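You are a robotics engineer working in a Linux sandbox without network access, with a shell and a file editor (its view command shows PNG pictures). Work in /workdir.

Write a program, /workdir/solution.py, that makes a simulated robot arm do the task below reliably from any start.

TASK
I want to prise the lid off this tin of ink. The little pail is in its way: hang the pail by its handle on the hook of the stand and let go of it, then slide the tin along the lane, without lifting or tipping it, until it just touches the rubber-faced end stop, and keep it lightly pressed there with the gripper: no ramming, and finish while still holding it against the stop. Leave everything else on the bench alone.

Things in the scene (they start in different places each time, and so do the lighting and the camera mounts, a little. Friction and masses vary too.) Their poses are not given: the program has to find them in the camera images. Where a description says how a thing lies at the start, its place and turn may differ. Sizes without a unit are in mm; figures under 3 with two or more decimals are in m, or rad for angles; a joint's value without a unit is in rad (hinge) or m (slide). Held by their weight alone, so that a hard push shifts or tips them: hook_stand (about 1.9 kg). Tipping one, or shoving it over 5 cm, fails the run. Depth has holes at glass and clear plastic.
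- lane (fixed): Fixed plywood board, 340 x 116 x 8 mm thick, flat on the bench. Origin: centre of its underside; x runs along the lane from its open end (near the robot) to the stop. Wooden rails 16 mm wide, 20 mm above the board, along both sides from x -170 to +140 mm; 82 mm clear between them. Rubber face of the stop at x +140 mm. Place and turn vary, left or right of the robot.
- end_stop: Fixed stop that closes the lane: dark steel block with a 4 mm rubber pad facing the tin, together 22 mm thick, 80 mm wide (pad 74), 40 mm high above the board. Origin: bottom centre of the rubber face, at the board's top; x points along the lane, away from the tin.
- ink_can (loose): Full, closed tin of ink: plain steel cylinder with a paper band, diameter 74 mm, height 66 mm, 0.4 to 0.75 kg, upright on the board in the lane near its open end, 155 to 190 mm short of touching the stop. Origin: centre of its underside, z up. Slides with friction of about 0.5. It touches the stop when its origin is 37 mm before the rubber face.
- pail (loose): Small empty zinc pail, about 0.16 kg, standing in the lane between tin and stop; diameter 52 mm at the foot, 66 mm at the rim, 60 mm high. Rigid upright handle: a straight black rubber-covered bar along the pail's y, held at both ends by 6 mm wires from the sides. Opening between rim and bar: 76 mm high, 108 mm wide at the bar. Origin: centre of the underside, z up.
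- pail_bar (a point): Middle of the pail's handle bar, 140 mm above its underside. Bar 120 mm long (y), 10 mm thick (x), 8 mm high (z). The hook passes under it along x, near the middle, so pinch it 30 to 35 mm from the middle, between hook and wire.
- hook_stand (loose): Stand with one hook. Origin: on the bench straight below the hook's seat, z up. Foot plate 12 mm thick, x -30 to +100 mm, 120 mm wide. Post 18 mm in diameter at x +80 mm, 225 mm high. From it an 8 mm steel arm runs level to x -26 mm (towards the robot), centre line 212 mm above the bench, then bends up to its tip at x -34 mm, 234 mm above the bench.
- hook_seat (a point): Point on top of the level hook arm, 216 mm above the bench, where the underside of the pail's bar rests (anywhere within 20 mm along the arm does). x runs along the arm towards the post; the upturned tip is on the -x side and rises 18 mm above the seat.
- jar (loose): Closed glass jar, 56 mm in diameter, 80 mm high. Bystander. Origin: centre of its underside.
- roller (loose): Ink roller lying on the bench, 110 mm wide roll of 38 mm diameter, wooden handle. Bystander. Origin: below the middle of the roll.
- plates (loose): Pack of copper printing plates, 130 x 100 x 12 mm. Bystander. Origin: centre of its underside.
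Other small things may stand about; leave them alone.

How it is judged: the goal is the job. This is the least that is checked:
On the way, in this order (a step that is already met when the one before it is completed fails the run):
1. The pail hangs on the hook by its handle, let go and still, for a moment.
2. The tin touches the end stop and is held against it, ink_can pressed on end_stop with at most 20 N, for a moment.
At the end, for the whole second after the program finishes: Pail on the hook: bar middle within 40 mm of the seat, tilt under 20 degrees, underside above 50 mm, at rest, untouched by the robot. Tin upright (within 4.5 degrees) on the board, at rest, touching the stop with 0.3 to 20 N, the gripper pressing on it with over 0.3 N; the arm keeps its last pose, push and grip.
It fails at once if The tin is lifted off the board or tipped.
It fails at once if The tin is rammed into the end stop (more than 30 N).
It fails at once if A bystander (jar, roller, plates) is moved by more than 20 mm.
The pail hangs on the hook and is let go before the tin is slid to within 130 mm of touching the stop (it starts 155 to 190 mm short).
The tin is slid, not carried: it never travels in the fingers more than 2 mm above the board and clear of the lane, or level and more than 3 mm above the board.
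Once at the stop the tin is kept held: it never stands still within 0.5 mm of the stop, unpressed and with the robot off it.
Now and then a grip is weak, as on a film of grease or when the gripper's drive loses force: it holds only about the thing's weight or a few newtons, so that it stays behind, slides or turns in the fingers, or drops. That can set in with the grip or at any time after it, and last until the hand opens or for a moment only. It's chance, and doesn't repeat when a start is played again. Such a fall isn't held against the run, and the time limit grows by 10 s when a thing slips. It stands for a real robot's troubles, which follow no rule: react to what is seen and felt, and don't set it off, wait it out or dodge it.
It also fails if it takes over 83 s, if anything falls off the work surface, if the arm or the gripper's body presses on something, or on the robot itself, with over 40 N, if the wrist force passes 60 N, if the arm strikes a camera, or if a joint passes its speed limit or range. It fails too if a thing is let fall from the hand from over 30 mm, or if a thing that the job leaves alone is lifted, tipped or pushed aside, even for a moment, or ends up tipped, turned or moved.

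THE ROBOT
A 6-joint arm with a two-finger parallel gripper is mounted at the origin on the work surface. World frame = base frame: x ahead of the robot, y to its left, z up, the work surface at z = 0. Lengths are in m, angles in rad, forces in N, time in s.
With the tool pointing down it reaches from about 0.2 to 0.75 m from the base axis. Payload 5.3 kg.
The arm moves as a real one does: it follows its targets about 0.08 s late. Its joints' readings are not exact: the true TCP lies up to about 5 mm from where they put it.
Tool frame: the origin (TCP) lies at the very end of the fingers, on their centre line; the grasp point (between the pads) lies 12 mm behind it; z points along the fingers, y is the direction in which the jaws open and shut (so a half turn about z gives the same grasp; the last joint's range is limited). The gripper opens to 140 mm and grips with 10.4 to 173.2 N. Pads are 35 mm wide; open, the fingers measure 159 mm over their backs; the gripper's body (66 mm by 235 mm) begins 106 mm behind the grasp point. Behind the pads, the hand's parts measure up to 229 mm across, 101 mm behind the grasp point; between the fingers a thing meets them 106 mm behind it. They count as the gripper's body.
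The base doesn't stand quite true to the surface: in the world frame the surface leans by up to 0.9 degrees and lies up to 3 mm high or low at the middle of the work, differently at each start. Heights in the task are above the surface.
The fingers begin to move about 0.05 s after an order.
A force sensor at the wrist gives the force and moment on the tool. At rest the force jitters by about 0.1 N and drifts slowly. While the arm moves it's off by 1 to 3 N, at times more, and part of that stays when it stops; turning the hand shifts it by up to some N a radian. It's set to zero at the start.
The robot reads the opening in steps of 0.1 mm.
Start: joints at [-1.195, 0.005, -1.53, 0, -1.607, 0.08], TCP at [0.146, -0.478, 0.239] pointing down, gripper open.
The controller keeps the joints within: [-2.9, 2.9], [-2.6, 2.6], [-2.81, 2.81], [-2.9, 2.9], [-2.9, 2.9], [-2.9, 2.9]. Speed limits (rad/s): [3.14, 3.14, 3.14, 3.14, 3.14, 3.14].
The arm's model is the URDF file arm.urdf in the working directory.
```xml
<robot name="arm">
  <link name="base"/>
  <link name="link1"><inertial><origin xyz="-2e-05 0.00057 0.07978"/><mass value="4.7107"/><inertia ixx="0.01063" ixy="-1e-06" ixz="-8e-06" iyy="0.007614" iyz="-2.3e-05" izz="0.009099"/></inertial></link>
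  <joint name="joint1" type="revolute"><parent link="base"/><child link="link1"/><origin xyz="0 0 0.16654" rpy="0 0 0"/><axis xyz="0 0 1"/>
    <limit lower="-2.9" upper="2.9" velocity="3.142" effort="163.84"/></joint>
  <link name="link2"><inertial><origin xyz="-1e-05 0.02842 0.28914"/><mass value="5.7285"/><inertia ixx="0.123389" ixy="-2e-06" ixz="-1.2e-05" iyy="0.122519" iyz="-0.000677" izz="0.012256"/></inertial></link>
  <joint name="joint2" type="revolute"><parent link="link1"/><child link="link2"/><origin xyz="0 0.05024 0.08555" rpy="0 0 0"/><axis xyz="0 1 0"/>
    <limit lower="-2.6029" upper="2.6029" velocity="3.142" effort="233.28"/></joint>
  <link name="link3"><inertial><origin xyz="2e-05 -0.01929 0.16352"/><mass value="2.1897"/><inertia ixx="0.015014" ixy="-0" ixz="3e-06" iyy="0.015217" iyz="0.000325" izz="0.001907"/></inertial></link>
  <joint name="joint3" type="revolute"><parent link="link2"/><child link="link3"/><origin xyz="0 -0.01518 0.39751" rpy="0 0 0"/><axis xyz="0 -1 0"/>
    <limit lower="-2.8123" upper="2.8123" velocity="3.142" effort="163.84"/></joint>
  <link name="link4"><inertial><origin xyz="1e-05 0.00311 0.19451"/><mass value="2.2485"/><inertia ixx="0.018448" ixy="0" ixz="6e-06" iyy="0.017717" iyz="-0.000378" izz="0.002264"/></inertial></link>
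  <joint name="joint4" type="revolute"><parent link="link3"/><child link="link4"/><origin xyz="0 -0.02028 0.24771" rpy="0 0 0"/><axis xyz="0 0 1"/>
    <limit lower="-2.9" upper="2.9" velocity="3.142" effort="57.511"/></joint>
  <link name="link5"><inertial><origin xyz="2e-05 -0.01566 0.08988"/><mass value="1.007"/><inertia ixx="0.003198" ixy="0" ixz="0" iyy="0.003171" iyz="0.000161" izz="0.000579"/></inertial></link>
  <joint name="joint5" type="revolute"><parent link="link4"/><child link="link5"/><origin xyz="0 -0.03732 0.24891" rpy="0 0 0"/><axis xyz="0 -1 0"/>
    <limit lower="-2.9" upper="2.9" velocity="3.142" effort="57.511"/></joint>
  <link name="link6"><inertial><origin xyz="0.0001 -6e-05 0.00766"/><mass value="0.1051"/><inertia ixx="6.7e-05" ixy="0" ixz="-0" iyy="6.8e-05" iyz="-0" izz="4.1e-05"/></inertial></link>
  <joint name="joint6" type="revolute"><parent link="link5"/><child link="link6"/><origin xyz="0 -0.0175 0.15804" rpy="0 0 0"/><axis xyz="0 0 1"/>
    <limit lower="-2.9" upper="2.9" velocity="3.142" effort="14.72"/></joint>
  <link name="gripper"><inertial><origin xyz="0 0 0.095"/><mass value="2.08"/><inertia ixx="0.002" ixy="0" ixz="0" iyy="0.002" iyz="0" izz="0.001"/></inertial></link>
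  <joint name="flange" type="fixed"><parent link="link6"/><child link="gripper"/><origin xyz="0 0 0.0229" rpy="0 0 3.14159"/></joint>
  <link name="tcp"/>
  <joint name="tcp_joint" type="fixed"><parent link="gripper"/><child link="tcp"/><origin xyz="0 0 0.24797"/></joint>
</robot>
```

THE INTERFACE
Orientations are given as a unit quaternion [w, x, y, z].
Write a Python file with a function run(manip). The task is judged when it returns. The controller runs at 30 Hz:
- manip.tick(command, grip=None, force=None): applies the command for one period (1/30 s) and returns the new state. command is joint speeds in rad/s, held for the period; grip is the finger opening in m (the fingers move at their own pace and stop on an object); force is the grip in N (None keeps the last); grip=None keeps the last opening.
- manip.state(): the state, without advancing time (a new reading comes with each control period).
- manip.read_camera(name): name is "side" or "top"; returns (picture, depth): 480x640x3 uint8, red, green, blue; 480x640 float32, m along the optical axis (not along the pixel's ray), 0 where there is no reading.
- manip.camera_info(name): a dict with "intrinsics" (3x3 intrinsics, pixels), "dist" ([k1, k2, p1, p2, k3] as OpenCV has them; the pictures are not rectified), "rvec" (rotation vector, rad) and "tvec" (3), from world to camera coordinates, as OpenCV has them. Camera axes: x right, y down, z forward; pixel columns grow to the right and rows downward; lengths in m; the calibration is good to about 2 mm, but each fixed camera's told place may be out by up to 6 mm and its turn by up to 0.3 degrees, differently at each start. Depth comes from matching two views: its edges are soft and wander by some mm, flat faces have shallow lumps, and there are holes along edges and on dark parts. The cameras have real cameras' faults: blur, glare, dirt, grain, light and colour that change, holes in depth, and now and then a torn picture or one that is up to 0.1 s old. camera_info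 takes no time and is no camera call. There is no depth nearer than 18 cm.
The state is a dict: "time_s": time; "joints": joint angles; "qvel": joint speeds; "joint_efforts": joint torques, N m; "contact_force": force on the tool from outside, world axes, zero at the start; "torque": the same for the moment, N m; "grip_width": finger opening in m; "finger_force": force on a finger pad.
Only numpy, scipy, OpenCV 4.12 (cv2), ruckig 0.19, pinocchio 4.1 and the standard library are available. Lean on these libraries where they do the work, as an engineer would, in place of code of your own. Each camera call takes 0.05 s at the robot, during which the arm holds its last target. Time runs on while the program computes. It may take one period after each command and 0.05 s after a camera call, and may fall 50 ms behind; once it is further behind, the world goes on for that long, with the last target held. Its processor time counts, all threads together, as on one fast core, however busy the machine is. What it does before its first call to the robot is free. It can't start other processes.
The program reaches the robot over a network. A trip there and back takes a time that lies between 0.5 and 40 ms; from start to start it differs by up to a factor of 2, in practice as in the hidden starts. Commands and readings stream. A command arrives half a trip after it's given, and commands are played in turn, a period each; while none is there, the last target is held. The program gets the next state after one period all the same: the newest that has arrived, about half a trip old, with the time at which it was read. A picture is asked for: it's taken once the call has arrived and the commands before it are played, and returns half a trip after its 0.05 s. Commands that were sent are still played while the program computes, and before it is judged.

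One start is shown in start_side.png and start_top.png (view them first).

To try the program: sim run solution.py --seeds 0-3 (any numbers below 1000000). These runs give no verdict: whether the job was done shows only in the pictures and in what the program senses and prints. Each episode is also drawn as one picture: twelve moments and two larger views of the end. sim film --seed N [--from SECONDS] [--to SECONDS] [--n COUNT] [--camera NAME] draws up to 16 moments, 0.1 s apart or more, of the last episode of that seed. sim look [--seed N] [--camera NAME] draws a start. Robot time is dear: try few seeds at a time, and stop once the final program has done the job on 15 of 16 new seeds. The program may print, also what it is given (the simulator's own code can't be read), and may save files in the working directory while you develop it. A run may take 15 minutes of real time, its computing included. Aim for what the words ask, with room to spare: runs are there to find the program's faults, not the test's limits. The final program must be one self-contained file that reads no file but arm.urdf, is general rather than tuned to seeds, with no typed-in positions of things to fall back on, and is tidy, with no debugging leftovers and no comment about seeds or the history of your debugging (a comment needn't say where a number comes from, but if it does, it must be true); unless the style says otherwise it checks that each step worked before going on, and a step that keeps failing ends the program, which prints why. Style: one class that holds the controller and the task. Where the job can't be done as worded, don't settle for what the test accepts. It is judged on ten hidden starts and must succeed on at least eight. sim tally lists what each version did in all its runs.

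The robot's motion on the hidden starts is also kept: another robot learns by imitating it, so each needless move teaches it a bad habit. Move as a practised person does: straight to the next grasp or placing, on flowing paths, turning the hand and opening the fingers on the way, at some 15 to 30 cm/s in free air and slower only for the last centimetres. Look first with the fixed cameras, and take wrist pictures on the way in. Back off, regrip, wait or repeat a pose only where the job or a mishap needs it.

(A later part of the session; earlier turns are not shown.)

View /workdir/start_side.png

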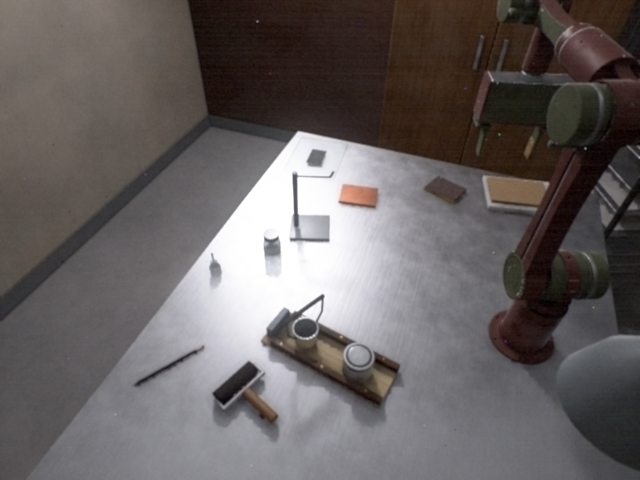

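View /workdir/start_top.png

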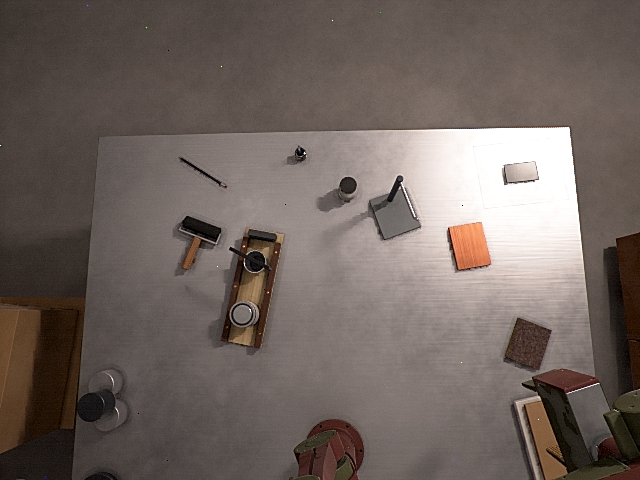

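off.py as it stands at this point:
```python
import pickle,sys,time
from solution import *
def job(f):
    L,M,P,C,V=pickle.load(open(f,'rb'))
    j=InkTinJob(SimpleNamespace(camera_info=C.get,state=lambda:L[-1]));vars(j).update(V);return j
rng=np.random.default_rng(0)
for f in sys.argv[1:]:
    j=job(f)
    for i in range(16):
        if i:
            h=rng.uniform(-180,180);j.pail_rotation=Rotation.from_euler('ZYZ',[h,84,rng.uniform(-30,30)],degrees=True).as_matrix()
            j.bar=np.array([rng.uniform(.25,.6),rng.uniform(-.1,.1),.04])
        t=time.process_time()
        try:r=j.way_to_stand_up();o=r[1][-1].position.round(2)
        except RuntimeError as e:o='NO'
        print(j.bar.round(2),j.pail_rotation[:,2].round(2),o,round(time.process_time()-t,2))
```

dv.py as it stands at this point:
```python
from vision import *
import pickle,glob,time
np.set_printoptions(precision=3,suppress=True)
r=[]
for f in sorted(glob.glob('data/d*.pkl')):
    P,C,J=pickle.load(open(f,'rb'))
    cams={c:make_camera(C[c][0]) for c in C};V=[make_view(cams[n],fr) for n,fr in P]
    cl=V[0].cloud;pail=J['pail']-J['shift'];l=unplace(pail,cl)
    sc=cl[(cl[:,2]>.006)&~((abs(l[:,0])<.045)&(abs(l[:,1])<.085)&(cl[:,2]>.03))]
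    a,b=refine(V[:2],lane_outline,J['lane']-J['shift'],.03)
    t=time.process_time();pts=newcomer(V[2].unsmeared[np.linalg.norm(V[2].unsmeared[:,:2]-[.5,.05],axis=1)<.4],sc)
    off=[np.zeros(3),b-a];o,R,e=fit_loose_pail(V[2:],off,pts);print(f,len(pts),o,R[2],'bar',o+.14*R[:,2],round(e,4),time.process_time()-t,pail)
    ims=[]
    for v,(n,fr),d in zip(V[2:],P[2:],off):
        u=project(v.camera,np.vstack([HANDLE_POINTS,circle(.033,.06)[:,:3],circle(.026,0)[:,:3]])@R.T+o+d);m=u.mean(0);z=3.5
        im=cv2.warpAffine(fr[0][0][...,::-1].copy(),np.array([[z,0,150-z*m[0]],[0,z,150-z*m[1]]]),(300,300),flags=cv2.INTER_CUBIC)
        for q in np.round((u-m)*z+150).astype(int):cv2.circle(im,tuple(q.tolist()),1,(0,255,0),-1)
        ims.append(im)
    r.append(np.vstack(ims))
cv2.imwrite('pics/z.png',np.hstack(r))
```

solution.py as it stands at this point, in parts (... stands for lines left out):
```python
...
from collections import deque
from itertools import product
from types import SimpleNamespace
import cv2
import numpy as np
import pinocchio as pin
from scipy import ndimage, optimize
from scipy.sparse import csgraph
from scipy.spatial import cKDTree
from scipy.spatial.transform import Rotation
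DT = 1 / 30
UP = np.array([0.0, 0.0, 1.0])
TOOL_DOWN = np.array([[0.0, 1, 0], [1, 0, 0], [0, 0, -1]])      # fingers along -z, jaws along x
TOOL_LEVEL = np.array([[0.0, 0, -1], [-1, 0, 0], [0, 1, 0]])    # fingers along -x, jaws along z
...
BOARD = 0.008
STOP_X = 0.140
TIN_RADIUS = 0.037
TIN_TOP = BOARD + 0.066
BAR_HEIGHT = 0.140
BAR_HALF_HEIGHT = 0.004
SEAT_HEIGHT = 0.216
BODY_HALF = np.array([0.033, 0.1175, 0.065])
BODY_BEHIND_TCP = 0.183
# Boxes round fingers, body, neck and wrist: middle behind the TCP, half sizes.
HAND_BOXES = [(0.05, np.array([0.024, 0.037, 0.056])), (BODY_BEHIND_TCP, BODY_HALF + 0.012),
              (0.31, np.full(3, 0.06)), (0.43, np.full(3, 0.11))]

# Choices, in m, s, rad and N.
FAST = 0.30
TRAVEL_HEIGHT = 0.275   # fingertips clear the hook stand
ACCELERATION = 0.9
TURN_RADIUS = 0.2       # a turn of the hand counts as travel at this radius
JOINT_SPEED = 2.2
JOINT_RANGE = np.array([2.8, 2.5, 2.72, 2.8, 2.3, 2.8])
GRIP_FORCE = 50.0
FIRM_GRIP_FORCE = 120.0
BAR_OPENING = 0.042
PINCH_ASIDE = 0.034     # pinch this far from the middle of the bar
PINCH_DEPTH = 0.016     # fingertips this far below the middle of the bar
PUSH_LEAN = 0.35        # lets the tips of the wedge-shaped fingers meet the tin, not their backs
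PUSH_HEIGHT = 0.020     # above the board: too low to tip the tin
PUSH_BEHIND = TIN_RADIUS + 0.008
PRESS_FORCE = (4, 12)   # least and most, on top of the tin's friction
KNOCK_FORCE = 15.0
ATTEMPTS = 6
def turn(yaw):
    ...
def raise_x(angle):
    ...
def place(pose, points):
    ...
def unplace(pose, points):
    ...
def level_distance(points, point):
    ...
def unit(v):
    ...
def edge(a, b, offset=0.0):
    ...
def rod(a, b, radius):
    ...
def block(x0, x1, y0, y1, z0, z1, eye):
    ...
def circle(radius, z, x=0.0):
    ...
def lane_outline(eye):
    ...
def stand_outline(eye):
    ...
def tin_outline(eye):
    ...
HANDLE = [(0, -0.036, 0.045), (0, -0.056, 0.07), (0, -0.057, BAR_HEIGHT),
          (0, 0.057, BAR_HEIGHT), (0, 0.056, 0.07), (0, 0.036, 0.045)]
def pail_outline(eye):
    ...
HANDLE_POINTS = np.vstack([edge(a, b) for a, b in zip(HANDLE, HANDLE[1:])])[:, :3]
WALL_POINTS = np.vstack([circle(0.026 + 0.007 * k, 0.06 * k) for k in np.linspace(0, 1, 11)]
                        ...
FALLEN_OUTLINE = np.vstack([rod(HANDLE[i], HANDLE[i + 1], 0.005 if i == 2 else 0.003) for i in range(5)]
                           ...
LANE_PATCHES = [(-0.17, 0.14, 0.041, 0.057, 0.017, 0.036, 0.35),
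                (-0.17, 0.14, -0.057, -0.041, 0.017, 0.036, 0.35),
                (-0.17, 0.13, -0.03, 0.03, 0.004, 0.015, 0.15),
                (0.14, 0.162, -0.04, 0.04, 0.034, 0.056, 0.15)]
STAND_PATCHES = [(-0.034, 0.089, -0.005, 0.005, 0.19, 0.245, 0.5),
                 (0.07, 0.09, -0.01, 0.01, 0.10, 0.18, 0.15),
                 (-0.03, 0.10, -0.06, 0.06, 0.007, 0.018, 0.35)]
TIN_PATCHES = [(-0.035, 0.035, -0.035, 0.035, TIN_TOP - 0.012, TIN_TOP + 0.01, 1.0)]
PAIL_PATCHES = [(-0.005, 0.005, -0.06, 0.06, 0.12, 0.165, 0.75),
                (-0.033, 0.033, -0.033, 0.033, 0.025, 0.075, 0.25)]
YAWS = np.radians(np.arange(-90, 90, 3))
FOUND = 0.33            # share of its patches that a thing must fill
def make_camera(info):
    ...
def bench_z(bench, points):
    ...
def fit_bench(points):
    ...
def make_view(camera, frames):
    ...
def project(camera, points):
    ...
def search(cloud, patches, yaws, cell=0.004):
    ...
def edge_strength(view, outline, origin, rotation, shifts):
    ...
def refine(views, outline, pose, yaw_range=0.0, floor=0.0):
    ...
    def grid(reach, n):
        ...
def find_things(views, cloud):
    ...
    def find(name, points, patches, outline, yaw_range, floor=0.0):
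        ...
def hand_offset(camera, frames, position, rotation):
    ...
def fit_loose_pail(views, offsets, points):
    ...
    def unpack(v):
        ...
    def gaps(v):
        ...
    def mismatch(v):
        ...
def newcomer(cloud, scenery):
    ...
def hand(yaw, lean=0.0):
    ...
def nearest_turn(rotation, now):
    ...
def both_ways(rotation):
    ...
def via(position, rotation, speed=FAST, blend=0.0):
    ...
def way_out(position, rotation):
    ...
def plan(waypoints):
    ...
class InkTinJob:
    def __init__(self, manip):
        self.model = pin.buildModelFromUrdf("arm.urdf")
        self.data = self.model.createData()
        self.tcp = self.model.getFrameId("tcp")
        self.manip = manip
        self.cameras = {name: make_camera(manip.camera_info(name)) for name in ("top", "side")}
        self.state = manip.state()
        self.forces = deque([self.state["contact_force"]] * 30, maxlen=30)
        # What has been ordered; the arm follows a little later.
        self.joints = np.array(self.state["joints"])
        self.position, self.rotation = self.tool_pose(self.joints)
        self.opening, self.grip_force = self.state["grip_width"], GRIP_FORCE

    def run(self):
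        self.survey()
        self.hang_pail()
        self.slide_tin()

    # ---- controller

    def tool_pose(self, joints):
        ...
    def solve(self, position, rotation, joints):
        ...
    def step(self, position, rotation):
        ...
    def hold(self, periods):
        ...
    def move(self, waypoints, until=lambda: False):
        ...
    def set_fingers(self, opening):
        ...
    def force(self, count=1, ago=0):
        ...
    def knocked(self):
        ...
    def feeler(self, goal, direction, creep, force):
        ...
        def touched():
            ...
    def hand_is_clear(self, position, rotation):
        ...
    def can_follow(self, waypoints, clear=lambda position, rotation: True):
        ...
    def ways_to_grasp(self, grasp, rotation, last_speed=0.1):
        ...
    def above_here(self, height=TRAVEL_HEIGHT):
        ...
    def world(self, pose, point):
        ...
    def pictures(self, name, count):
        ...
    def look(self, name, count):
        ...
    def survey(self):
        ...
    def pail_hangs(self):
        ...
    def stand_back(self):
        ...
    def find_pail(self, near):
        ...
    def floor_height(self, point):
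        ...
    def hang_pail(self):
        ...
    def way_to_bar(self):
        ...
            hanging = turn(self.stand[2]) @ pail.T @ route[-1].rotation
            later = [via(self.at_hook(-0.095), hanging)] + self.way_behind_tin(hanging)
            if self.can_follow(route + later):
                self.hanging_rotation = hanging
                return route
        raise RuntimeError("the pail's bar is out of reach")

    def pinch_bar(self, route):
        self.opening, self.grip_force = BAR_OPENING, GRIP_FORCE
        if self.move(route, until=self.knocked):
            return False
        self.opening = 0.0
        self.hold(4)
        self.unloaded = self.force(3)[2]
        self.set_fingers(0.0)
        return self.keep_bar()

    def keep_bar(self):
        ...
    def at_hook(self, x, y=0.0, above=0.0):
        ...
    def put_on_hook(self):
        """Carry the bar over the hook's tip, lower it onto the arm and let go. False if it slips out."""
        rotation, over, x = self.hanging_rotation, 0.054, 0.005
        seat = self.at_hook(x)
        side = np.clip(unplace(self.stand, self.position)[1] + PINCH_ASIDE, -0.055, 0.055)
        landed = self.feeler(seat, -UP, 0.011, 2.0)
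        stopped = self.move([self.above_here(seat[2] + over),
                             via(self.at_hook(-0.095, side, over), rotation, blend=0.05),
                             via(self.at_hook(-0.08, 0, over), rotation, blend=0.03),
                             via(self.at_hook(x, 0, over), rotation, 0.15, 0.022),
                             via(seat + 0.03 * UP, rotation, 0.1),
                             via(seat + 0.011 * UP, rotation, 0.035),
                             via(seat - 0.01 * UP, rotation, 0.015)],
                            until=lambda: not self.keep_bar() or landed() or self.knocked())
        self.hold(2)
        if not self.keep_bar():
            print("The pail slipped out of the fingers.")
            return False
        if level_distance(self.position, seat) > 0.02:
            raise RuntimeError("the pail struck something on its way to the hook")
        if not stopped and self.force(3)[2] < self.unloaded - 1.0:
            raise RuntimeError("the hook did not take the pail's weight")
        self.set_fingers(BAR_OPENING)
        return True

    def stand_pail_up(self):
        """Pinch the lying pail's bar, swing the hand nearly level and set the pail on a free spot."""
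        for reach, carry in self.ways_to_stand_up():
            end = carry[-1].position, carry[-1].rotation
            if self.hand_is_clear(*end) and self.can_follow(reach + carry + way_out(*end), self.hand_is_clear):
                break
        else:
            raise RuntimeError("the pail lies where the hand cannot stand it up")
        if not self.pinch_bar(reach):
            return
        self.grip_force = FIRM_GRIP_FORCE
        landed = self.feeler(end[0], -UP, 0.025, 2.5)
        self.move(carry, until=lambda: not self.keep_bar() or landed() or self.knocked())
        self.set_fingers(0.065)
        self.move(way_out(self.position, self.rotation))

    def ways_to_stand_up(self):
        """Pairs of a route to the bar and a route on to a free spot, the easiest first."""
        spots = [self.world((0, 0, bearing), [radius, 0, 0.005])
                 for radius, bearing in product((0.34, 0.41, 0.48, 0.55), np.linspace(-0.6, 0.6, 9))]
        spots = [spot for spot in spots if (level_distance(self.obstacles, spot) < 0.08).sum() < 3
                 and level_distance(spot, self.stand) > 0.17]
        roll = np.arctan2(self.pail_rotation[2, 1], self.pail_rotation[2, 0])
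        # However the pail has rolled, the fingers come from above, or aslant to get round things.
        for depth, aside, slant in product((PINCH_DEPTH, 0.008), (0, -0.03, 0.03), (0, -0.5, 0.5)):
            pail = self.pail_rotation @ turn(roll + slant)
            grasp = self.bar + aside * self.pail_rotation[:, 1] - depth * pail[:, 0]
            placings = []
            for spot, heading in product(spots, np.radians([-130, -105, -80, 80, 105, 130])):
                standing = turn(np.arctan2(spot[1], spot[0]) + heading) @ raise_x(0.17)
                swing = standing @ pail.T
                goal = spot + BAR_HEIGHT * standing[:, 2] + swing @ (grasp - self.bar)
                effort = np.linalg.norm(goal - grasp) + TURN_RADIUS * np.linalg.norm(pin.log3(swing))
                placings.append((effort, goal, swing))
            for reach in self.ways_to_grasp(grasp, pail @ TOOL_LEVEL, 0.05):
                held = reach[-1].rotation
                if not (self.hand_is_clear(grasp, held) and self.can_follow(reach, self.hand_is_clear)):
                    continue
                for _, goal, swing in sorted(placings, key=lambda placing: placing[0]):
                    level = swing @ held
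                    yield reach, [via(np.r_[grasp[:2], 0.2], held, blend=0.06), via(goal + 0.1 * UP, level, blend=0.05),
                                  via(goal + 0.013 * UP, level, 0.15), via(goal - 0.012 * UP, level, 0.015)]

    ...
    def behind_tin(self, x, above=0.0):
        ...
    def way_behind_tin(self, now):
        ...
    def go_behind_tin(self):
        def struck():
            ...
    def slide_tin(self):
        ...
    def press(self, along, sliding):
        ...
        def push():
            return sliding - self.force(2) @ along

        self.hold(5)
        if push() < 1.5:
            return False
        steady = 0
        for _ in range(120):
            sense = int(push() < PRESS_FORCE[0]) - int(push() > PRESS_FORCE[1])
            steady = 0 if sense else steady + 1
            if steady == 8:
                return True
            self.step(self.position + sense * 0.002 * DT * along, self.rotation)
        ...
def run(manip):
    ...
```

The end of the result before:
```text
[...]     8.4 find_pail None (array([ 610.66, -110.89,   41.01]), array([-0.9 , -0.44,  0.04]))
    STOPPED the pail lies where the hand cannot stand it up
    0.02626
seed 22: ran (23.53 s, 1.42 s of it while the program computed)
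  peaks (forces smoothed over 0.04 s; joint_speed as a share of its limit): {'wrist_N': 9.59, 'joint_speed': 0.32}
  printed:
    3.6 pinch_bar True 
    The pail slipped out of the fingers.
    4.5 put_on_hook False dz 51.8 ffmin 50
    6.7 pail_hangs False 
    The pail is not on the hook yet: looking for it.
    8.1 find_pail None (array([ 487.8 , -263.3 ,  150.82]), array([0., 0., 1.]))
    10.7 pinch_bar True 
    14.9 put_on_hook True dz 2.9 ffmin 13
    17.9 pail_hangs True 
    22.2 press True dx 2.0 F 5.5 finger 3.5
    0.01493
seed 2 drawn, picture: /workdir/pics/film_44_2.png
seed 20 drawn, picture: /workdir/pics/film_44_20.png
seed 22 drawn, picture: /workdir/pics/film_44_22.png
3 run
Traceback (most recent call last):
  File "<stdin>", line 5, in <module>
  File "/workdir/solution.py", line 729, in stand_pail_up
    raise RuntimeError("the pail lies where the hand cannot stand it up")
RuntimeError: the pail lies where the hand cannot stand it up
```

```bash
cd /workdir; cat > o2.py <<'E'
from off import *
np.set_printoptions(precision=3,suppress=True,linewidth=200)
for f in ('0.02321','0.02626'):
    j=job(f'data/f{f}.pkl');print(j.bar,unplace(j.lane,j.bar),unplace(j.stand,j.bar),j.pail_rotation[:,2])
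    roll = np.arctan2(j.pail_rotation[2, 1], j.pail_rotation[2, 0])
    for d,a,sl in product((.016,.008),(0,-.03,.03),(0,-.5,.5)):
        p=j.pail_rotation@turn(roll+sl);g=j.bar+a*j.pail_rotation[:,1]-d*p[:,0];R=p@TOOL_LEVEL
        q=(j.obstacles-g)@R
        print(d,a,sl,[int((abs(q+[0,0,b])<h).all(1).sum()) for b,h in HAND_BOXES],(abs(q+[0,0,.052])<[.021,.029,.055]).all(1).sum(),j.hand_is_clear(g,R),[(j.can_follow(r),j.can_follow(r,j.hand_is_clear)) for r in j.ways_to_grasp(g,R)])
E
python3 o2.py
```

View /workdir/pics/film_44_20.png

```text
[0.466 0.29  0.083] [-0.084  0.031  0.083] [-0.342  0.438  0.083] [-0.783  0.539  0.31 ]
0.016 0 0 [44, 0, 0, 0] 28 False [(True, False), (True, False), (False, False)]
0.016 0 -0.5 [49, 0, 0, 0] 28 False [(True, False), (True, False), (False, False)]
0.016 0 0.5 [46, 0, 0, 0] 29 False [(False, False), (False, False), (False, False)]
0.016 -0.03 0 [24, 0, 0, 0] 10 False [(True, False), (True, False), (False, False)]
0.016 -0.03 -0.5 [35, 0, 0, 0] 16 False [(True, False), (True, False), (False, False)]
0.016 -0.03 0.5 [17, 0, 0, 0] 8 False [(False, False), (False, False), (False, False)]
0.016 0.03 0 [38, 0, 0, 0] 18 False [(True, False), (True, False), (False, False)]
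0.016 0.03 -0.5 [37, 0, 0, 0] 18 False [(True, False), (True, False), (False, False)]
0.016 0.03 0.5 [36, 0, 0, 0] 17 False [(False, False), (False, False), (False, False)]
0.008 0 0 [39, 0, 0, 0] 22 False [(True, False), (True, False), (False, False)]
0.008 0 -0.5 [42, 0, 0, 0] 25 False [(True, False), (True, False), (False, False)]
0.008 0 0.5 [37, 0, 0, 0] 20 False [(False, False), (False, False), (False, False)]
0.008 -0.03 0 [20, 0, 0, 0] 7 False [(True, False), (True, False), (False, False)]
0.008 -0.03 -0.5 [35, 0, 0, 0] 15 False [(True, False), (True, False), (False, False)]
0.008 -0.03 0.5 [11, 0, 0, 0] 5 False [(False, False), (False, False), (False, False)]
0.008 0.03 0 [16, 0, 0, 0] 1 False [(True, False), (True, False), (False, False)]
0.008 0.03 -0.5 [17, 0, 0, 0] 8 False [(True, False), (True, False), (False, False)]
0.008 0.03 0.5 [16, 0, 0, 0] 5 False [(False, False), (False, False), (False, False)]
[ 0.611 -0.111  0.041] [0.146 0.046 0.041] [-0.005 -0.252  0.041] [ 0.448 -0.893  0.042]
0.016 0 0 [49, 0, 0, 0] 44 False [(True, False), (True, False), (False, False)]
0.016 0 -0.5 [55, 0, 0, 0] 39 False [(True, False), (False, False), (False, False)]
0.016 0 0.5 [57, 0, 0, 0] 40 False [(True, False), (True, False), (False, False)]
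0.016 -0.03 0 [23, 0, 0, 0] 13 False [(True, False), (True, False), (False, False)]
0.016 -0.03 -0.5 [26, 0, 0, 0] 11 False [(True, False), (True, False), (False, False)]
0.016 -0.03 0.5 [24, 0, 0, 0] 11 False [(True, False), (True, False), (False, False)]
0.016 0.03 0 [24, 0, 0, 0] 8 False [(True, False), (True, False), (False, False)]
0.016 0.03 -0.5 [17, 0, 0, 0] 9 False [(False, False), (False, False), (False, False)]
0.016 0.03 0.5 [30, 0, 0, 0] 18 False [(True, False), (True, False), (False, False)]
0.008 0 0 [32, 0, 0, 0] 27 False [(True, False), (True, False), (False, False)]
0.008 0 -0.5 [33, 0, 0, 0] 21 False [(True, False), (False, False), (False, False)]
0.008 0 0.5 [42, 0, 0, 0] 28 False [(True, False), (True, False), (False, False)]
0.008 -0.03 0 [10, 0, 0, 0] 7 False [(True, False), (True, False), (False, False)]
0.008 -0.03 -0.5 [18, 0, 0, 0] 7 False [(True, False), (True, False), (False, False)]
0.008 -0.03 0.5 [9, 0, 0, 0] 2 False [(True, False), (True, False), (False, False)]
0.008 0.03 0 [13, 0, 0, 0] 3 False [(True, False), (True, False), (False, False)]
0.008 0.03 -0.5 [3, 0, 0, 0] 1 False [(False, False), (False, False), (False, False)]
0.008 0.03 0.5 [29, 0, 0, 0] 14 False [(True, False), (True, False), (False, False)]
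```

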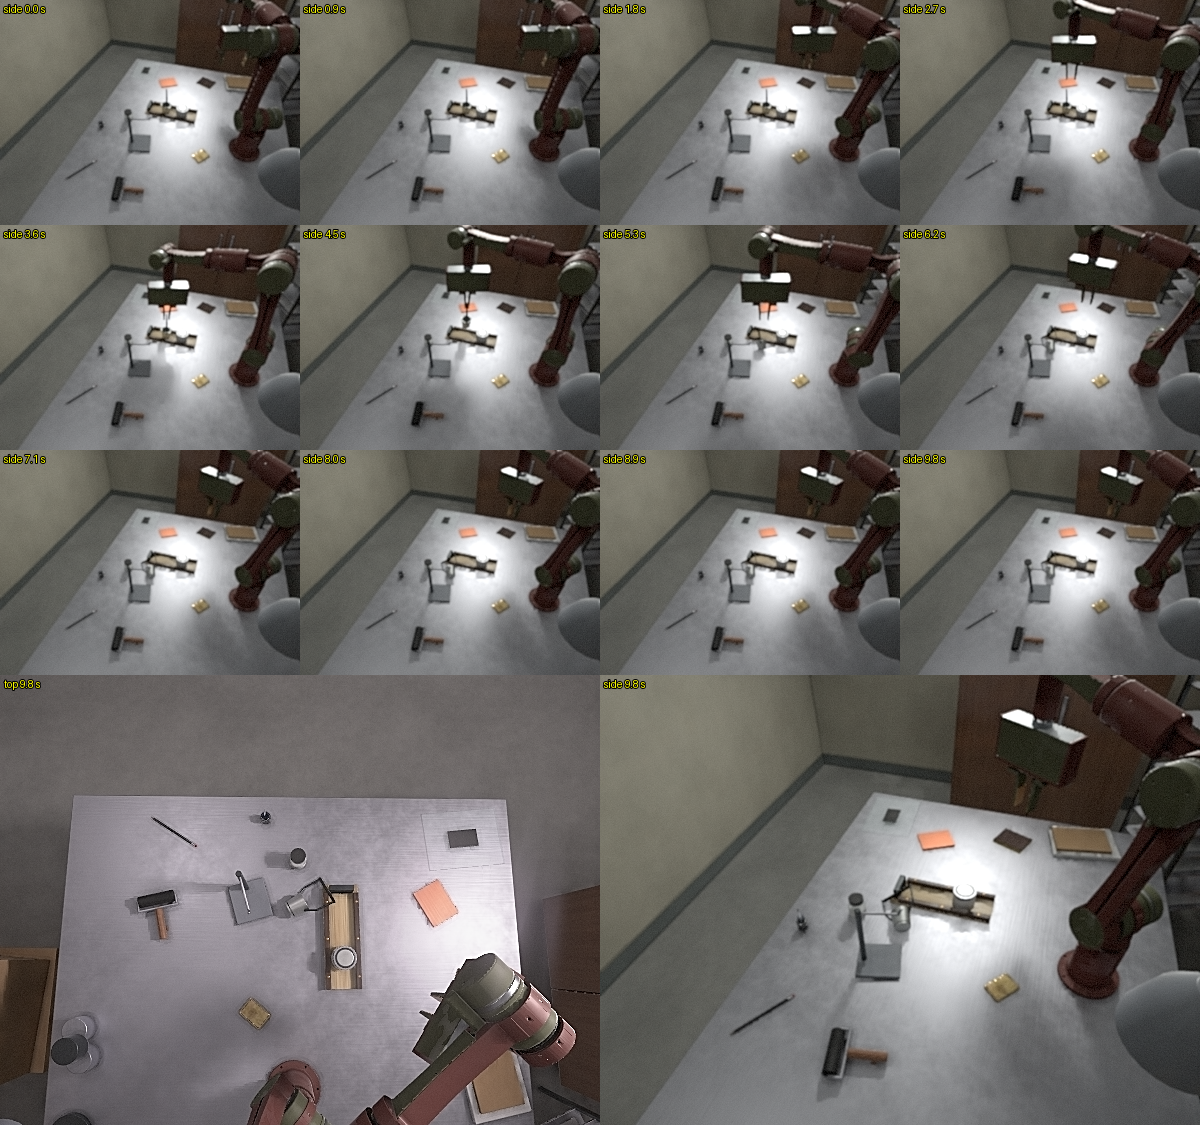

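```bash
cd /workdir; python3 - <<'E'
s=open('solution.py').read()
def rep(a,b):
    global s
    assert s.count(a)==1,a
    s=s.replace(a,b)
rep("(0.05, np.array([0.024, 0.037, 0.056]))","(0.052, np.array([0.021, 0.026, 0.055]))")
rep("(0, -0.03, 0.03)","(0, -0.038, 0.038)")
rep("TOOL_LEVEL, 0.05)","TOOL_LEVEL, 0.035)")
rep("def pinch_bar(self, route):\n        self.opening, self.grip_force = BAR_OPENING,","def pinch_bar(self, route, opening=BAR_OPENING):\n        self.opening, self.grip_force = opening,")
rep("self.pinch_bar(reach)","self.pinch_bar(reach, opening=0.028)")
open('solution.py','w').write(s)
E
sed -i 's/(0,-.03,.03)/(0,-.038,.038)/' o2.py; python3 o2.py | grep -v 'False \['
(cat solution.py dbg.py; echo "DROPS={'0.02321':22,'0.02626':30}") > try.py; sim run try.py --seeds 2,20
```

```text
[0.466 0.29  0.083] [-0.084  0.031  0.083] [-0.342  0.438  0.083] [-0.783  0.539  0.31 ]
0.008 -0.038 0.5 [1, 0, 0, 0] 1 True [(False, False), (False, False), (False, False)]
0.008 0.038 0 [0, 0, 0, 0] 0 True [(True, True), (True, True), (False, False)]
0.008 0.038 -0.5 [1, 0, 0, 0] 1 True [(True, True), (True, True), (False, False)]
0.008 0.038 0.5 [1, 0, 0, 0] 1 True [(False, False), (False, False), (False, False)]
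[ 0.611 -0.111  0.041] [0.146 0.046 0.041] [-0.005 -0.252  0.041] [ 0.448 -0.893  0.042]
0.016 -0.038 0.5 [2, 0, 0, 0] 3 True [(True, True), (True, True), (False, False)]
0.008 -0.038 -0.5 [2, 0, 0, 0] 3 True [(True, True), (True, True), (False, False)]
0.008 -0.038 0.5 [0, 0, 0, 0] 0 True [(True, True), (True, True), (False, False)]
0.008 0.038 0 [1, 0, 0, 0] 1 True [(True, True), (True, True), (False, False)]
0.008 0.038 -0.5 [0, 0, 0, 0] 0 True [(False, False), (False, False), (False, False)]
seed 2: ran (40.98 s, 2.26 s of it while the program computed)
  peaks (forces smoothed over 0.04 s; joint_speed as a share of its limit): {'wrist_N': 8.11, 'joint_speed': 0.59}
  printed:
    5.7 pinch_bar True 
    The pail slipped out of the fingers.
    6.7 put_on_hook False dz 54.1 ffmin 50
    9.1 pail_hangs False 
    The pail is not on the hook yet: looking for it.
    10.2 find_pail None (array([466.64, 290.96,  81.73]), array([-0.78,  0.54,  0.31]))
    14.7 pinch_bar True 
    20.8 stand_pail_up None 
    22.9 pail_hangs False 
    The pail is not on the hook yet: looking for it.
    24.3 find_pail None (array([389.78, 128.93, 142.66]), array([0., 0., 1.]))
    27.2 pinch_bar True 
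    31.8 put_on_hook True dz -0.1 ffmin 50
    35.4 pail_hangs True 
    39.7 press True dx 1.6 F 6.5 finger 3.7
    0.02321
seed 20: ran (38.92 s, 2.07 s of it while the program computed)
  peaks (forces smoothed over 0.04 s; joint_speed as a share of its limit): {'wrist_N': 11.51, 'joint_speed': 0.64}
  printed:
    3.8 pinch_bar True 
    The pail slipped out of the fingers.
    5.1 put_on_hook False dz 54.3 ffmin 50
    7.3 pail_hangs False 
    The pail is not on the hook yet: looking for it.
    8.4 find_pail None (array([616.51,  95.16,  41.15]), array([-0.82,  0.57,  0.08]))
    13.8 pinch_bar True 
    20.6 stand_pail_up None 
    22.6 pail_hangs False 
    The pail is not on the hook yet: looking for it.
    24.0 find_pail None (array([328.83,  44.59, 140.8 ]), array([0., 0., 1.]))
    26.5 pinch_bar True 
    30.6 put_on_hook True dz -1.6 ffmin 50
    33.3 pail_hangs True 
    37.6 press True dx 1.3 F 6.6 finger 3.7
    0.02626
seed 2 drawn, picture: /workdir/pics/film_46_2.png
seed 20 drawn, picture: /workdir/pics/film_46_20.png
2 run
```

```bash
cd /workdir; python3 - <<'E'
s=open('solution.py').read()
a=s.index('        landed = self.feeler(seat, -UP');b=s.index('    def stand_pail_up')
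s=s[:a]+'''        route = [self.above_here(seat[2] + over),
                 via(self.at_hook(-0.095, side, over), rotation, blend=0.05),
                 via(self.at_hook(-0.08, 0, over), rotation, blend=0.03),
                 via(self.at_hook(x, 0, over), rotation, 0.15, 0.022),
                 via(seat + 0.03 * UP, rotation, 0.1),
                 via(seat + 0.011 * UP, rotation, 0.035),
                 via(seat - 0.012 * UP, rotation, 0.015)]
        for _ in range(ATTEMPTS):
            landed = self.feeler(seat, -UP, 0.011, 2.0)
            self.move(route, until=lambda: not self.keep_bar() or landed() or self.knocked())
            self.hold(3)
            if not self.keep_bar():
                print("The pail slipped out of the fingers.")
                return False
            if level_distance(self.position, seat) > 0.02:
                raise RuntimeError("the pail struck something on its way to the hook")
            if self.force()[2] > self.unloaded - 0.7:
                self.set_fingers(BAR_OPENING)
                return True
            route = route[-1:]
        raise RuntimeError("the hook does not take the pail's weight")

'''+s[b:]
s=s.replace('''            if steady == 8:
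''','''            if steady == 8:
                print(f"Pushing {push():.1f} N harder than it took to slide the tin.")
''')
s=s.replace('''        self.opening, self.grip_force = self.state["grip_width"], GRIP_FORCE
''','''        self.opening, self.grip_force = self.state["grip_width"], GRIP_FORCE
        # What is learnt on the way.
        self.lane = self.stand = self.tin = None        # flat poses
        self.bar = self.pail_rotation = None            # the pail's pose
        self.bench = None                               # its plane
        self.shift = self.side_offset = None            # from the top camera to the arm, and to the side camera
        self.scenery = self.obstacles = None            # points of all but the pail: as seen, and thinned out
        self.hanging_rotation = None                    # the tool's, at the hook
        self.unloaded = None                            # vertical wrist force without the pail
''')
open('solution.py','w').write(s)
E
sed -n 1,60p solution.py; awk 'length>120{print FILENAME": "FNR}' solution.py; wc -l solution.py; sim run solution.py --seeds 100-107
```

```text
"""Hang the pail on the hook, then slide the tin of ink up to the end stop and hold it there.

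Things are found in depth and placed exactly by their edges in colour. The pail is lowered until
the wrist feels the hook; the tin is pushed low down with shut fingers until the wrist feels the
stop. A pail that slips out is looked for, stood up if it lies, and taken again.
"""
from collections import deque
from itertools import product
from types import SimpleNamespace

import cv2
import numpy as np
import pinocchio as pin
from scipy import ndimage, optimize
from scipy.sparse import csgraph
from scipy.spatial import cKDTree
from scipy.spatial.transform import Rotation

DT = 1 / 30
UP = np.array([0.0, 0.0, 1.0])
TOOL_DOWN = np.array([[0.0, 1, 0], [1, 0, 0], [0, 0, -1]])      # fingers along -z, jaws along x
TOOL_LEVEL = np.array([[0.0, 0, -1], [-1, 0, 0], [0, 1, 0]])    # fingers along -x, jaws along z

# Sizes from the task, m.
BOARD = 0.008
STOP_X = 0.140
TIN_RADIUS = 0.037
TIN_TOP = BOARD + 0.066
BAR_HEIGHT = 0.140
BAR_HALF_HEIGHT = 0.004
SEAT_HEIGHT = 0.216
BODY_HALF = np.array([0.033, 0.1175, 0.065])
BODY_BEHIND_TCP = 0.183
# Boxes round fingers, body, neck and wrist: middle behind the TCP, half sizes.
HAND_BOXES = [(0.052, np.array([0.021, 0.026, 0.055])), (BODY_BEHIND_TCP, BODY_HALF + 0.012),
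              (0.31, np.full(3, 0.06)), (0.43, np.full(3, 0.11))]

# Choices, in m, s, rad and N.
FAST = 0.30
TRAVEL_HEIGHT = 0.275   # fingertips clear the hook stand
ACCELERATION = 0.9
TURN_RADIUS = 0.2       # a turn of the hand counts as travel at this radius
JOINT_SPEED = 2.2
JOINT_RANGE = np.array([2.8, 2.5, 2.72, 2.8, 2.3, 2.8])
GRIP_FORCE = 50.0
FIRM_GRIP_FORCE = 120.0
BAR_OPENING = 0.042
PINCH_ASIDE = 0.034     # pinch this far from the middle of the bar
PINCH_DEPTH = 0.016     # fingertips this far below the middle of the bar
PUSH_LEAN = 0.35        # lets the tips of the wedge-shaped fingers meet the tin, not their backs
PUSH_HEIGHT = 0.020     # above the board: too low to tip the tin
PUSH_BEHIND = TIN_RADIUS + 0.008
PRESS_FORCE = (4, 12)   # least and most, on top of the tin's friction
KNOCK_FORCE = 15.0
ATTEMPTS = 6


# ---------------------------------------------------------------- geometry
# A flat pose is (x, y, yaw) on the bench.

835 solution.py
seed 100: ran (20.37 s, 0.49 s of it while the program computed)
  peaks (forces smoothed over 0.04 s; joint_speed as a share of its limit): {'wrist_N': 9.46, 'joint_speed': 0.39}
  printed:
    Pushing 5.6 N harder than it took to slide the tin.
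    Done: the pail hangs on the hook and the tin is held against the stop.
seed 101: ran (17.19 s, 0.42 s of it while the program computed)
  peaks (forces smoothed over 0.04 s; joint_speed as a share of its limit): {'wrist_N': 13.32, 'joint_speed': 0.36}
  printed:
    Pushing 7.6 N harder than it took to slide the tin.
    Done: the pail hangs on the hook and the tin is held against the stop.
seed 102: ran (18.16 s, 0.46 s of it while the program computed)
  peaks (forces smoothed over 0.04 s; joint_speed as a share of its limit): {'wrist_N': 8.51, 'joint_speed': 0.36}
  printed:
    Pushing 6.7 N harder than it took to slide the tin.
    Done: the pail hangs on the hook and the tin is held against the stop.
seed 103: ran (16.6 s, 0.49 s of it while the program computed)
  peaks (forces smoothed over 0.04 s; joint_speed as a share of its limit): {'wrist_N': 11.49, 'joint_speed': 0.28}
  printed:
    Pushing 7.9 N harder than it took to slide the tin.
    Done: the pail hangs on the hook and the tin is held against the stop.
seed 104: ran (19.74 s, 0.49 s of it while the program computed)
  peaks (forces smoothed over 0.04 s; joint_speed as a share of its limit): {'wrist_N': 10.85, 'joint_speed': 0.34}
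  printed:
    Pushing 6.8 N harder than it took to slide the tin.
    Done: the pail hangs on the hook and the tin is held against the stop.
seed 105: ran (16.26 s, 0.38 s of it while the program computed)
  peaks (forces smoothed over 0.04 s; joint_speed as a share of its limit): {'wrist_N': 8.78, 'joint_speed': 0.33}
  printed:
    Pushing 7.2 N harder than it took to slide the tin.
    Done: the pail hangs on the hook and the tin is held against the stop.
seed 106: ran (16.61 s, 0.4 s of it while the program computed)
  peaks (forces smoothed over 0.04 s; joint_speed as a share of its limit): {'wrist_N': 10.15, 'joint_speed': 0.3}
  printed:
    Pushing 7.5 N harder than it took to slide the tin.
    Done: the pail hangs on the hook and the tin is held against the stop.
seed 107: ran (17.57 s, 0.36 s of it while the program computed)
  peaks (forces smoothed over 0.04 s; joint_speed as a share of its limit): {'wrist_N': 10.36, 'joint_speed': 0.31}
  printed:
    Pushing 8.1 N harder than it took to slide the tin.
    Done: the pail hangs on the hook and the tin is held against the stop.
seed 100 drawn, picture: /workdir/pics/film_54_100.png
seed 101 drawn, picture: /workdir/pics/film_54_101.png
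seed 102 drawn, picture: /workdir/pics/film_54_102.png
seed 103 drawn, picture: /workdir/pics/film_54_103.png
seed 104 drawn, picture: /workdir/pics/film_54_104.png
seed 105 drawn, picture: /workdir/pics/film_54_105.png
seed 106 drawn, picture: /workdir/pics/film_54_106.png
seed 107 drawn, picture: /workdir/pics/film_54_107.png
8 run
```

```bash
cd /workdir; sed -i 's/^# Sizes from the task, m\./# Sizes, in m./' solution.py; sim run solution.py --seeds 108-115 | grep -v drawn; sim tally | tail -4
python3 - <<'E'
import cv2,glob,numpy as np
r=[]
for s in range(100,116):
    im=cv2.imread(glob.glob(f'pics/film_*_{s}.png')[0])
    t=cv2.resize(np.hstack([im[810:990,170:420],im[790:1030,780:1020][::,::][20:200]]),None,fx=1.3,fy=1.3,interpolation=cv2.INTER_CUBIC)
    cv2.putText(t,str(s),(4,16),0,.6,(0,255,255),2);r.append(t)
r+=[r[0]*0]*2
cv2.imwrite('pics/z.png',np.vstack([np.hstack(r[i:i+3]) for i in range(0,18,3)]))
E
```

View /workdir/pics/z.png

```text
seed 108: ran (18.57 s, 0.43 s of it while the program computed)
  peaks (forces smoothed over 0.04 s; joint_speed as a share of its limit): {'wrist_N': 12.41, 'joint_speed': 0.37}
  printed:
    Pushing 7.7 N harder than it took to slide the tin.
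    Done: the pail hangs on the hook and the tin is held against the stop.
seed 109: ran (17.23 s, 0.42 s of it while the program computed)
  peaks (forces smoothed over 0.04 s; joint_speed as a share of its limit): {'wrist_N': 11.74, 'joint_speed': 0.31}
  printed:
    Pushing 7.2 N harder than it took to slide the tin.
    Done: the pail hangs on the hook and the tin is held against the stop.
seed 110: ran (17.59 s, 0.38 s of it while the program computed)
  peaks (forces smoothed over 0.04 s; joint_speed as a share of its limit): {'wrist_N': 12.95, 'joint_speed': 0.31}
  printed:
    Pushing 7.6 N harder than it took to slide the tin.
    Done: the pail hangs on the hook and the tin is held against the stop.
seed 111: ran (17.39 s, 0.38 s of it while the program computed)
  peaks (forces smoothed over 0.04 s; joint_speed as a share of its limit): {'wrist_N': 9.86, 'joint_speed': 0.38}
  printed:
    Pushing 7.5 N harder than it took to slide the tin.
    Done: the pail hangs on the hook and the tin is held against the stop.
seed 112: ran (20.29 s, 0.38 s of it while the program computed)
  peaks (forces smoothed over 0.04 s; joint_speed as a share of its limit): {'wrist_N': 11.27, 'joint_speed': 0.31}
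  printed:
    Pushing 5.7 N harder than it took to slide the tin.
    Done: the pail hangs on the hook and the tin is held against the stop.
seed 113: ran (17.07 s, 0.43 s of it while the program computed)
  peaks (forces smoothed over 0.04 s; joint_speed as a share of its limit): {'wrist_N': 8.84, 'joint_speed': 0.33}
  printed:
    Pushing 6.9 N harder than it took to slide the tin.
    Done: the pail hangs on the hook and the tin is held against the stop.
seed 114: ran (17.37 s, 0.46 s of it while the program computed)
  peaks (forces smoothed over 0.04 s; joint_speed as a share of its limit): {'wrist_N': 10.81, 'joint_speed': 0.34}
  printed:
    Pushing 7.0 N harder than it took to slide the tin.
    Done: the pail hangs on the hook and the tin is held against the stop.
seed 115: ran (17.17 s, 0.36 s of it while the program computed)
  peaks (forces smoothed over 0.04 s; joint_speed as a share of its limit): {'wrist_N': 9.06, 'joint_speed': 0.41}
  printed:
    Pushing 4.7 N harder than it took to slide the tin.
    Done: the pail hangs on the hook and the tin is held against the stop.
8 run
version 8, try.py: 3 runs, on seeds 2,20,22; peak wrist force 10 N, highest fall 81 mm, largest shift of a thing to be left alone 0 mm
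version 9, try.py: 2 runs, on seeds 2,20; peak wrist force 12 N, highest fall 86 mm, largest shift of a thing to be left alone 0 mm
version 10, solution.py: 8 runs, on seeds 100-107; peak wrist force 13 N, highest fall 0 mm, largest shift of a thing to be left alone 0 mm
version 11, solution.py as it stands: 8 runs, on seeds 108-115; peak wrist force 13 N, highest fall 0 mm, largest shift of a thing to be left alone 0 mm
```

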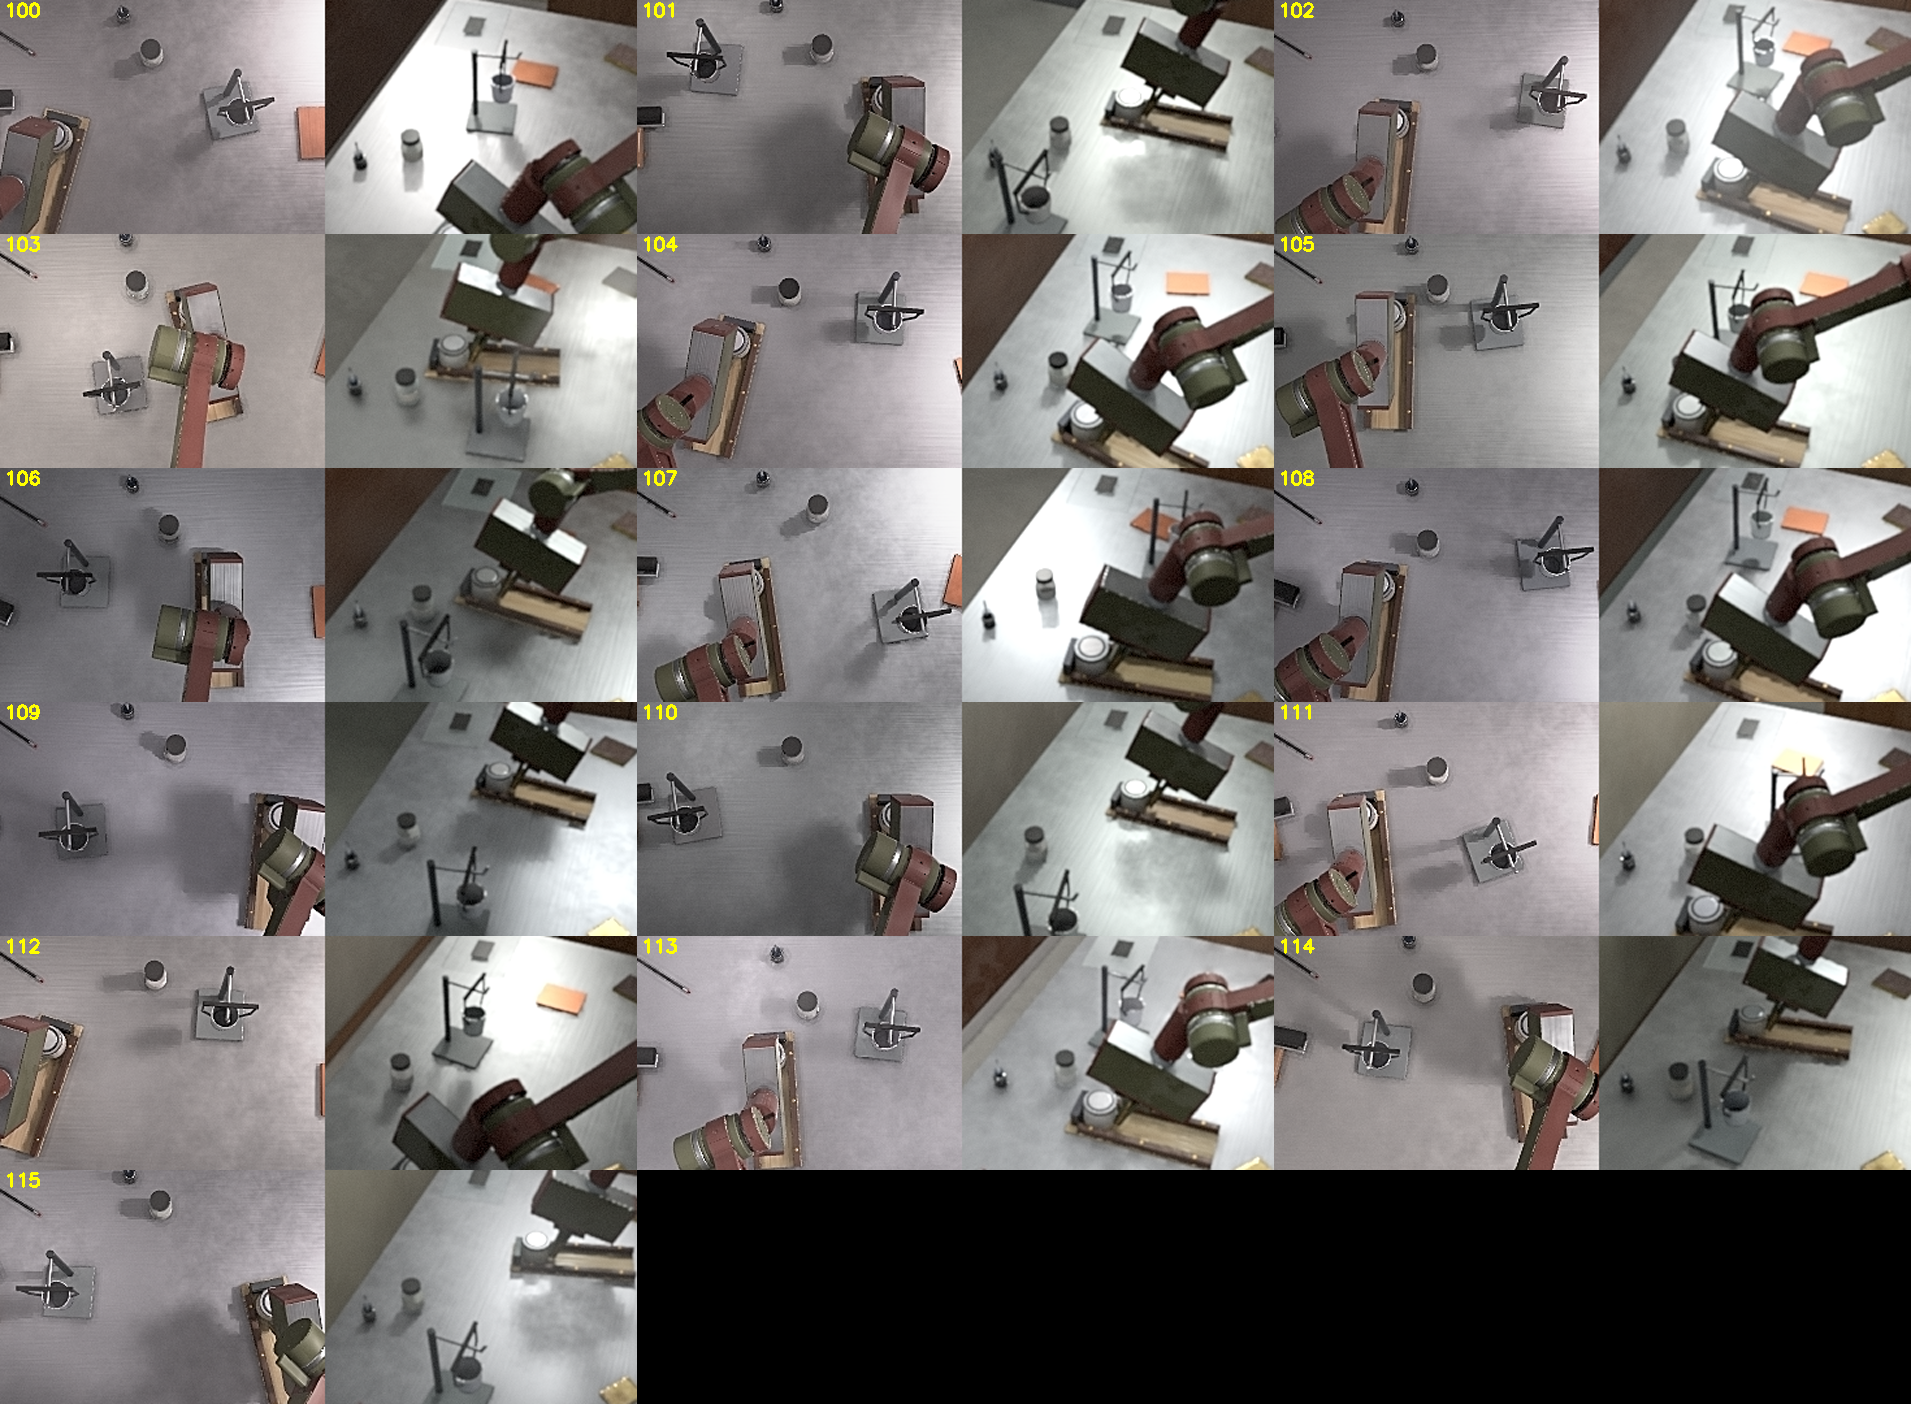

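```bash
cd /workdir; mkdir -p dev; for f in *.py; do [ $f = solution.py ] || mv $f dev/; done; mv data dev/; rm -rf __pycache__; grep -nE "pickle|open\(|seed|mark\(|^class " solution.py; ls; sim tally
```

```text
430:class InkTinJob:
arm.urdf
dev
pics
solution.py
start_side.png
start_top.png
version 1, cap.py: 8 runs, on seeds 0-7; peak wrist force 0 N, highest fall 0 mm, largest shift of a thing to be left alone 0 mm
version 2, try.py: 2 runs, on seeds 0-1; peak wrist force 12 N, highest fall 2 mm, largest shift of a thing to be left alone 0 mm
version 3, try.py: 8 runs, on seeds 1-8; peak wrist force 12 N, highest fall 0 mm, largest shift of a thing to be left alone 0 mm
version 4, try.py: 6 runs, on seeds 0-3,5,7; peak wrist force 4 N, highest fall 98 mm, largest shift of a thing to be left alone 0 mm
version 5, try.py: 4 runs, on seeds 0,2-3,7; peak wrist force 51 N, highest fall 110 mm, largest shift of a thing to be left alone 0 mm
version 6, try.py: 5 runs, on seeds 2-3,5-7; peak wrist force 13 N, highest fall 110 mm, largest shift of a thing to be left alone 5 mm
version 7, try.py: 8 runs, on seeds 2,6,20-25; peak wrist force 67 N, highest fall 86 mm, largest shift of a thing to be left alone 0 mm
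version 8, try.py: 3 runs, on seeds 2,20,22; peak wrist force 10 N, highest fall 81 mm, largest shift of a thing to be left alone 0 mm
version 9, try.py: 2 runs, on seeds 2,20; peak wrist force 12 N, highest fall 86 mm, largest shift of a thing to be left alone 0 mm
version 10, solution.py: 8 runs, on seeds 100-107; peak wrist force 13 N, highest fall 0 mm, largest shift of a thing to be left alone 0 mm
version 11, solution.py as it stands: 8 runs, on seeds 108-115; peak wrist force 13 N, highest fall 0 mm, largest shift of a thing to be left alone 0 mm
```

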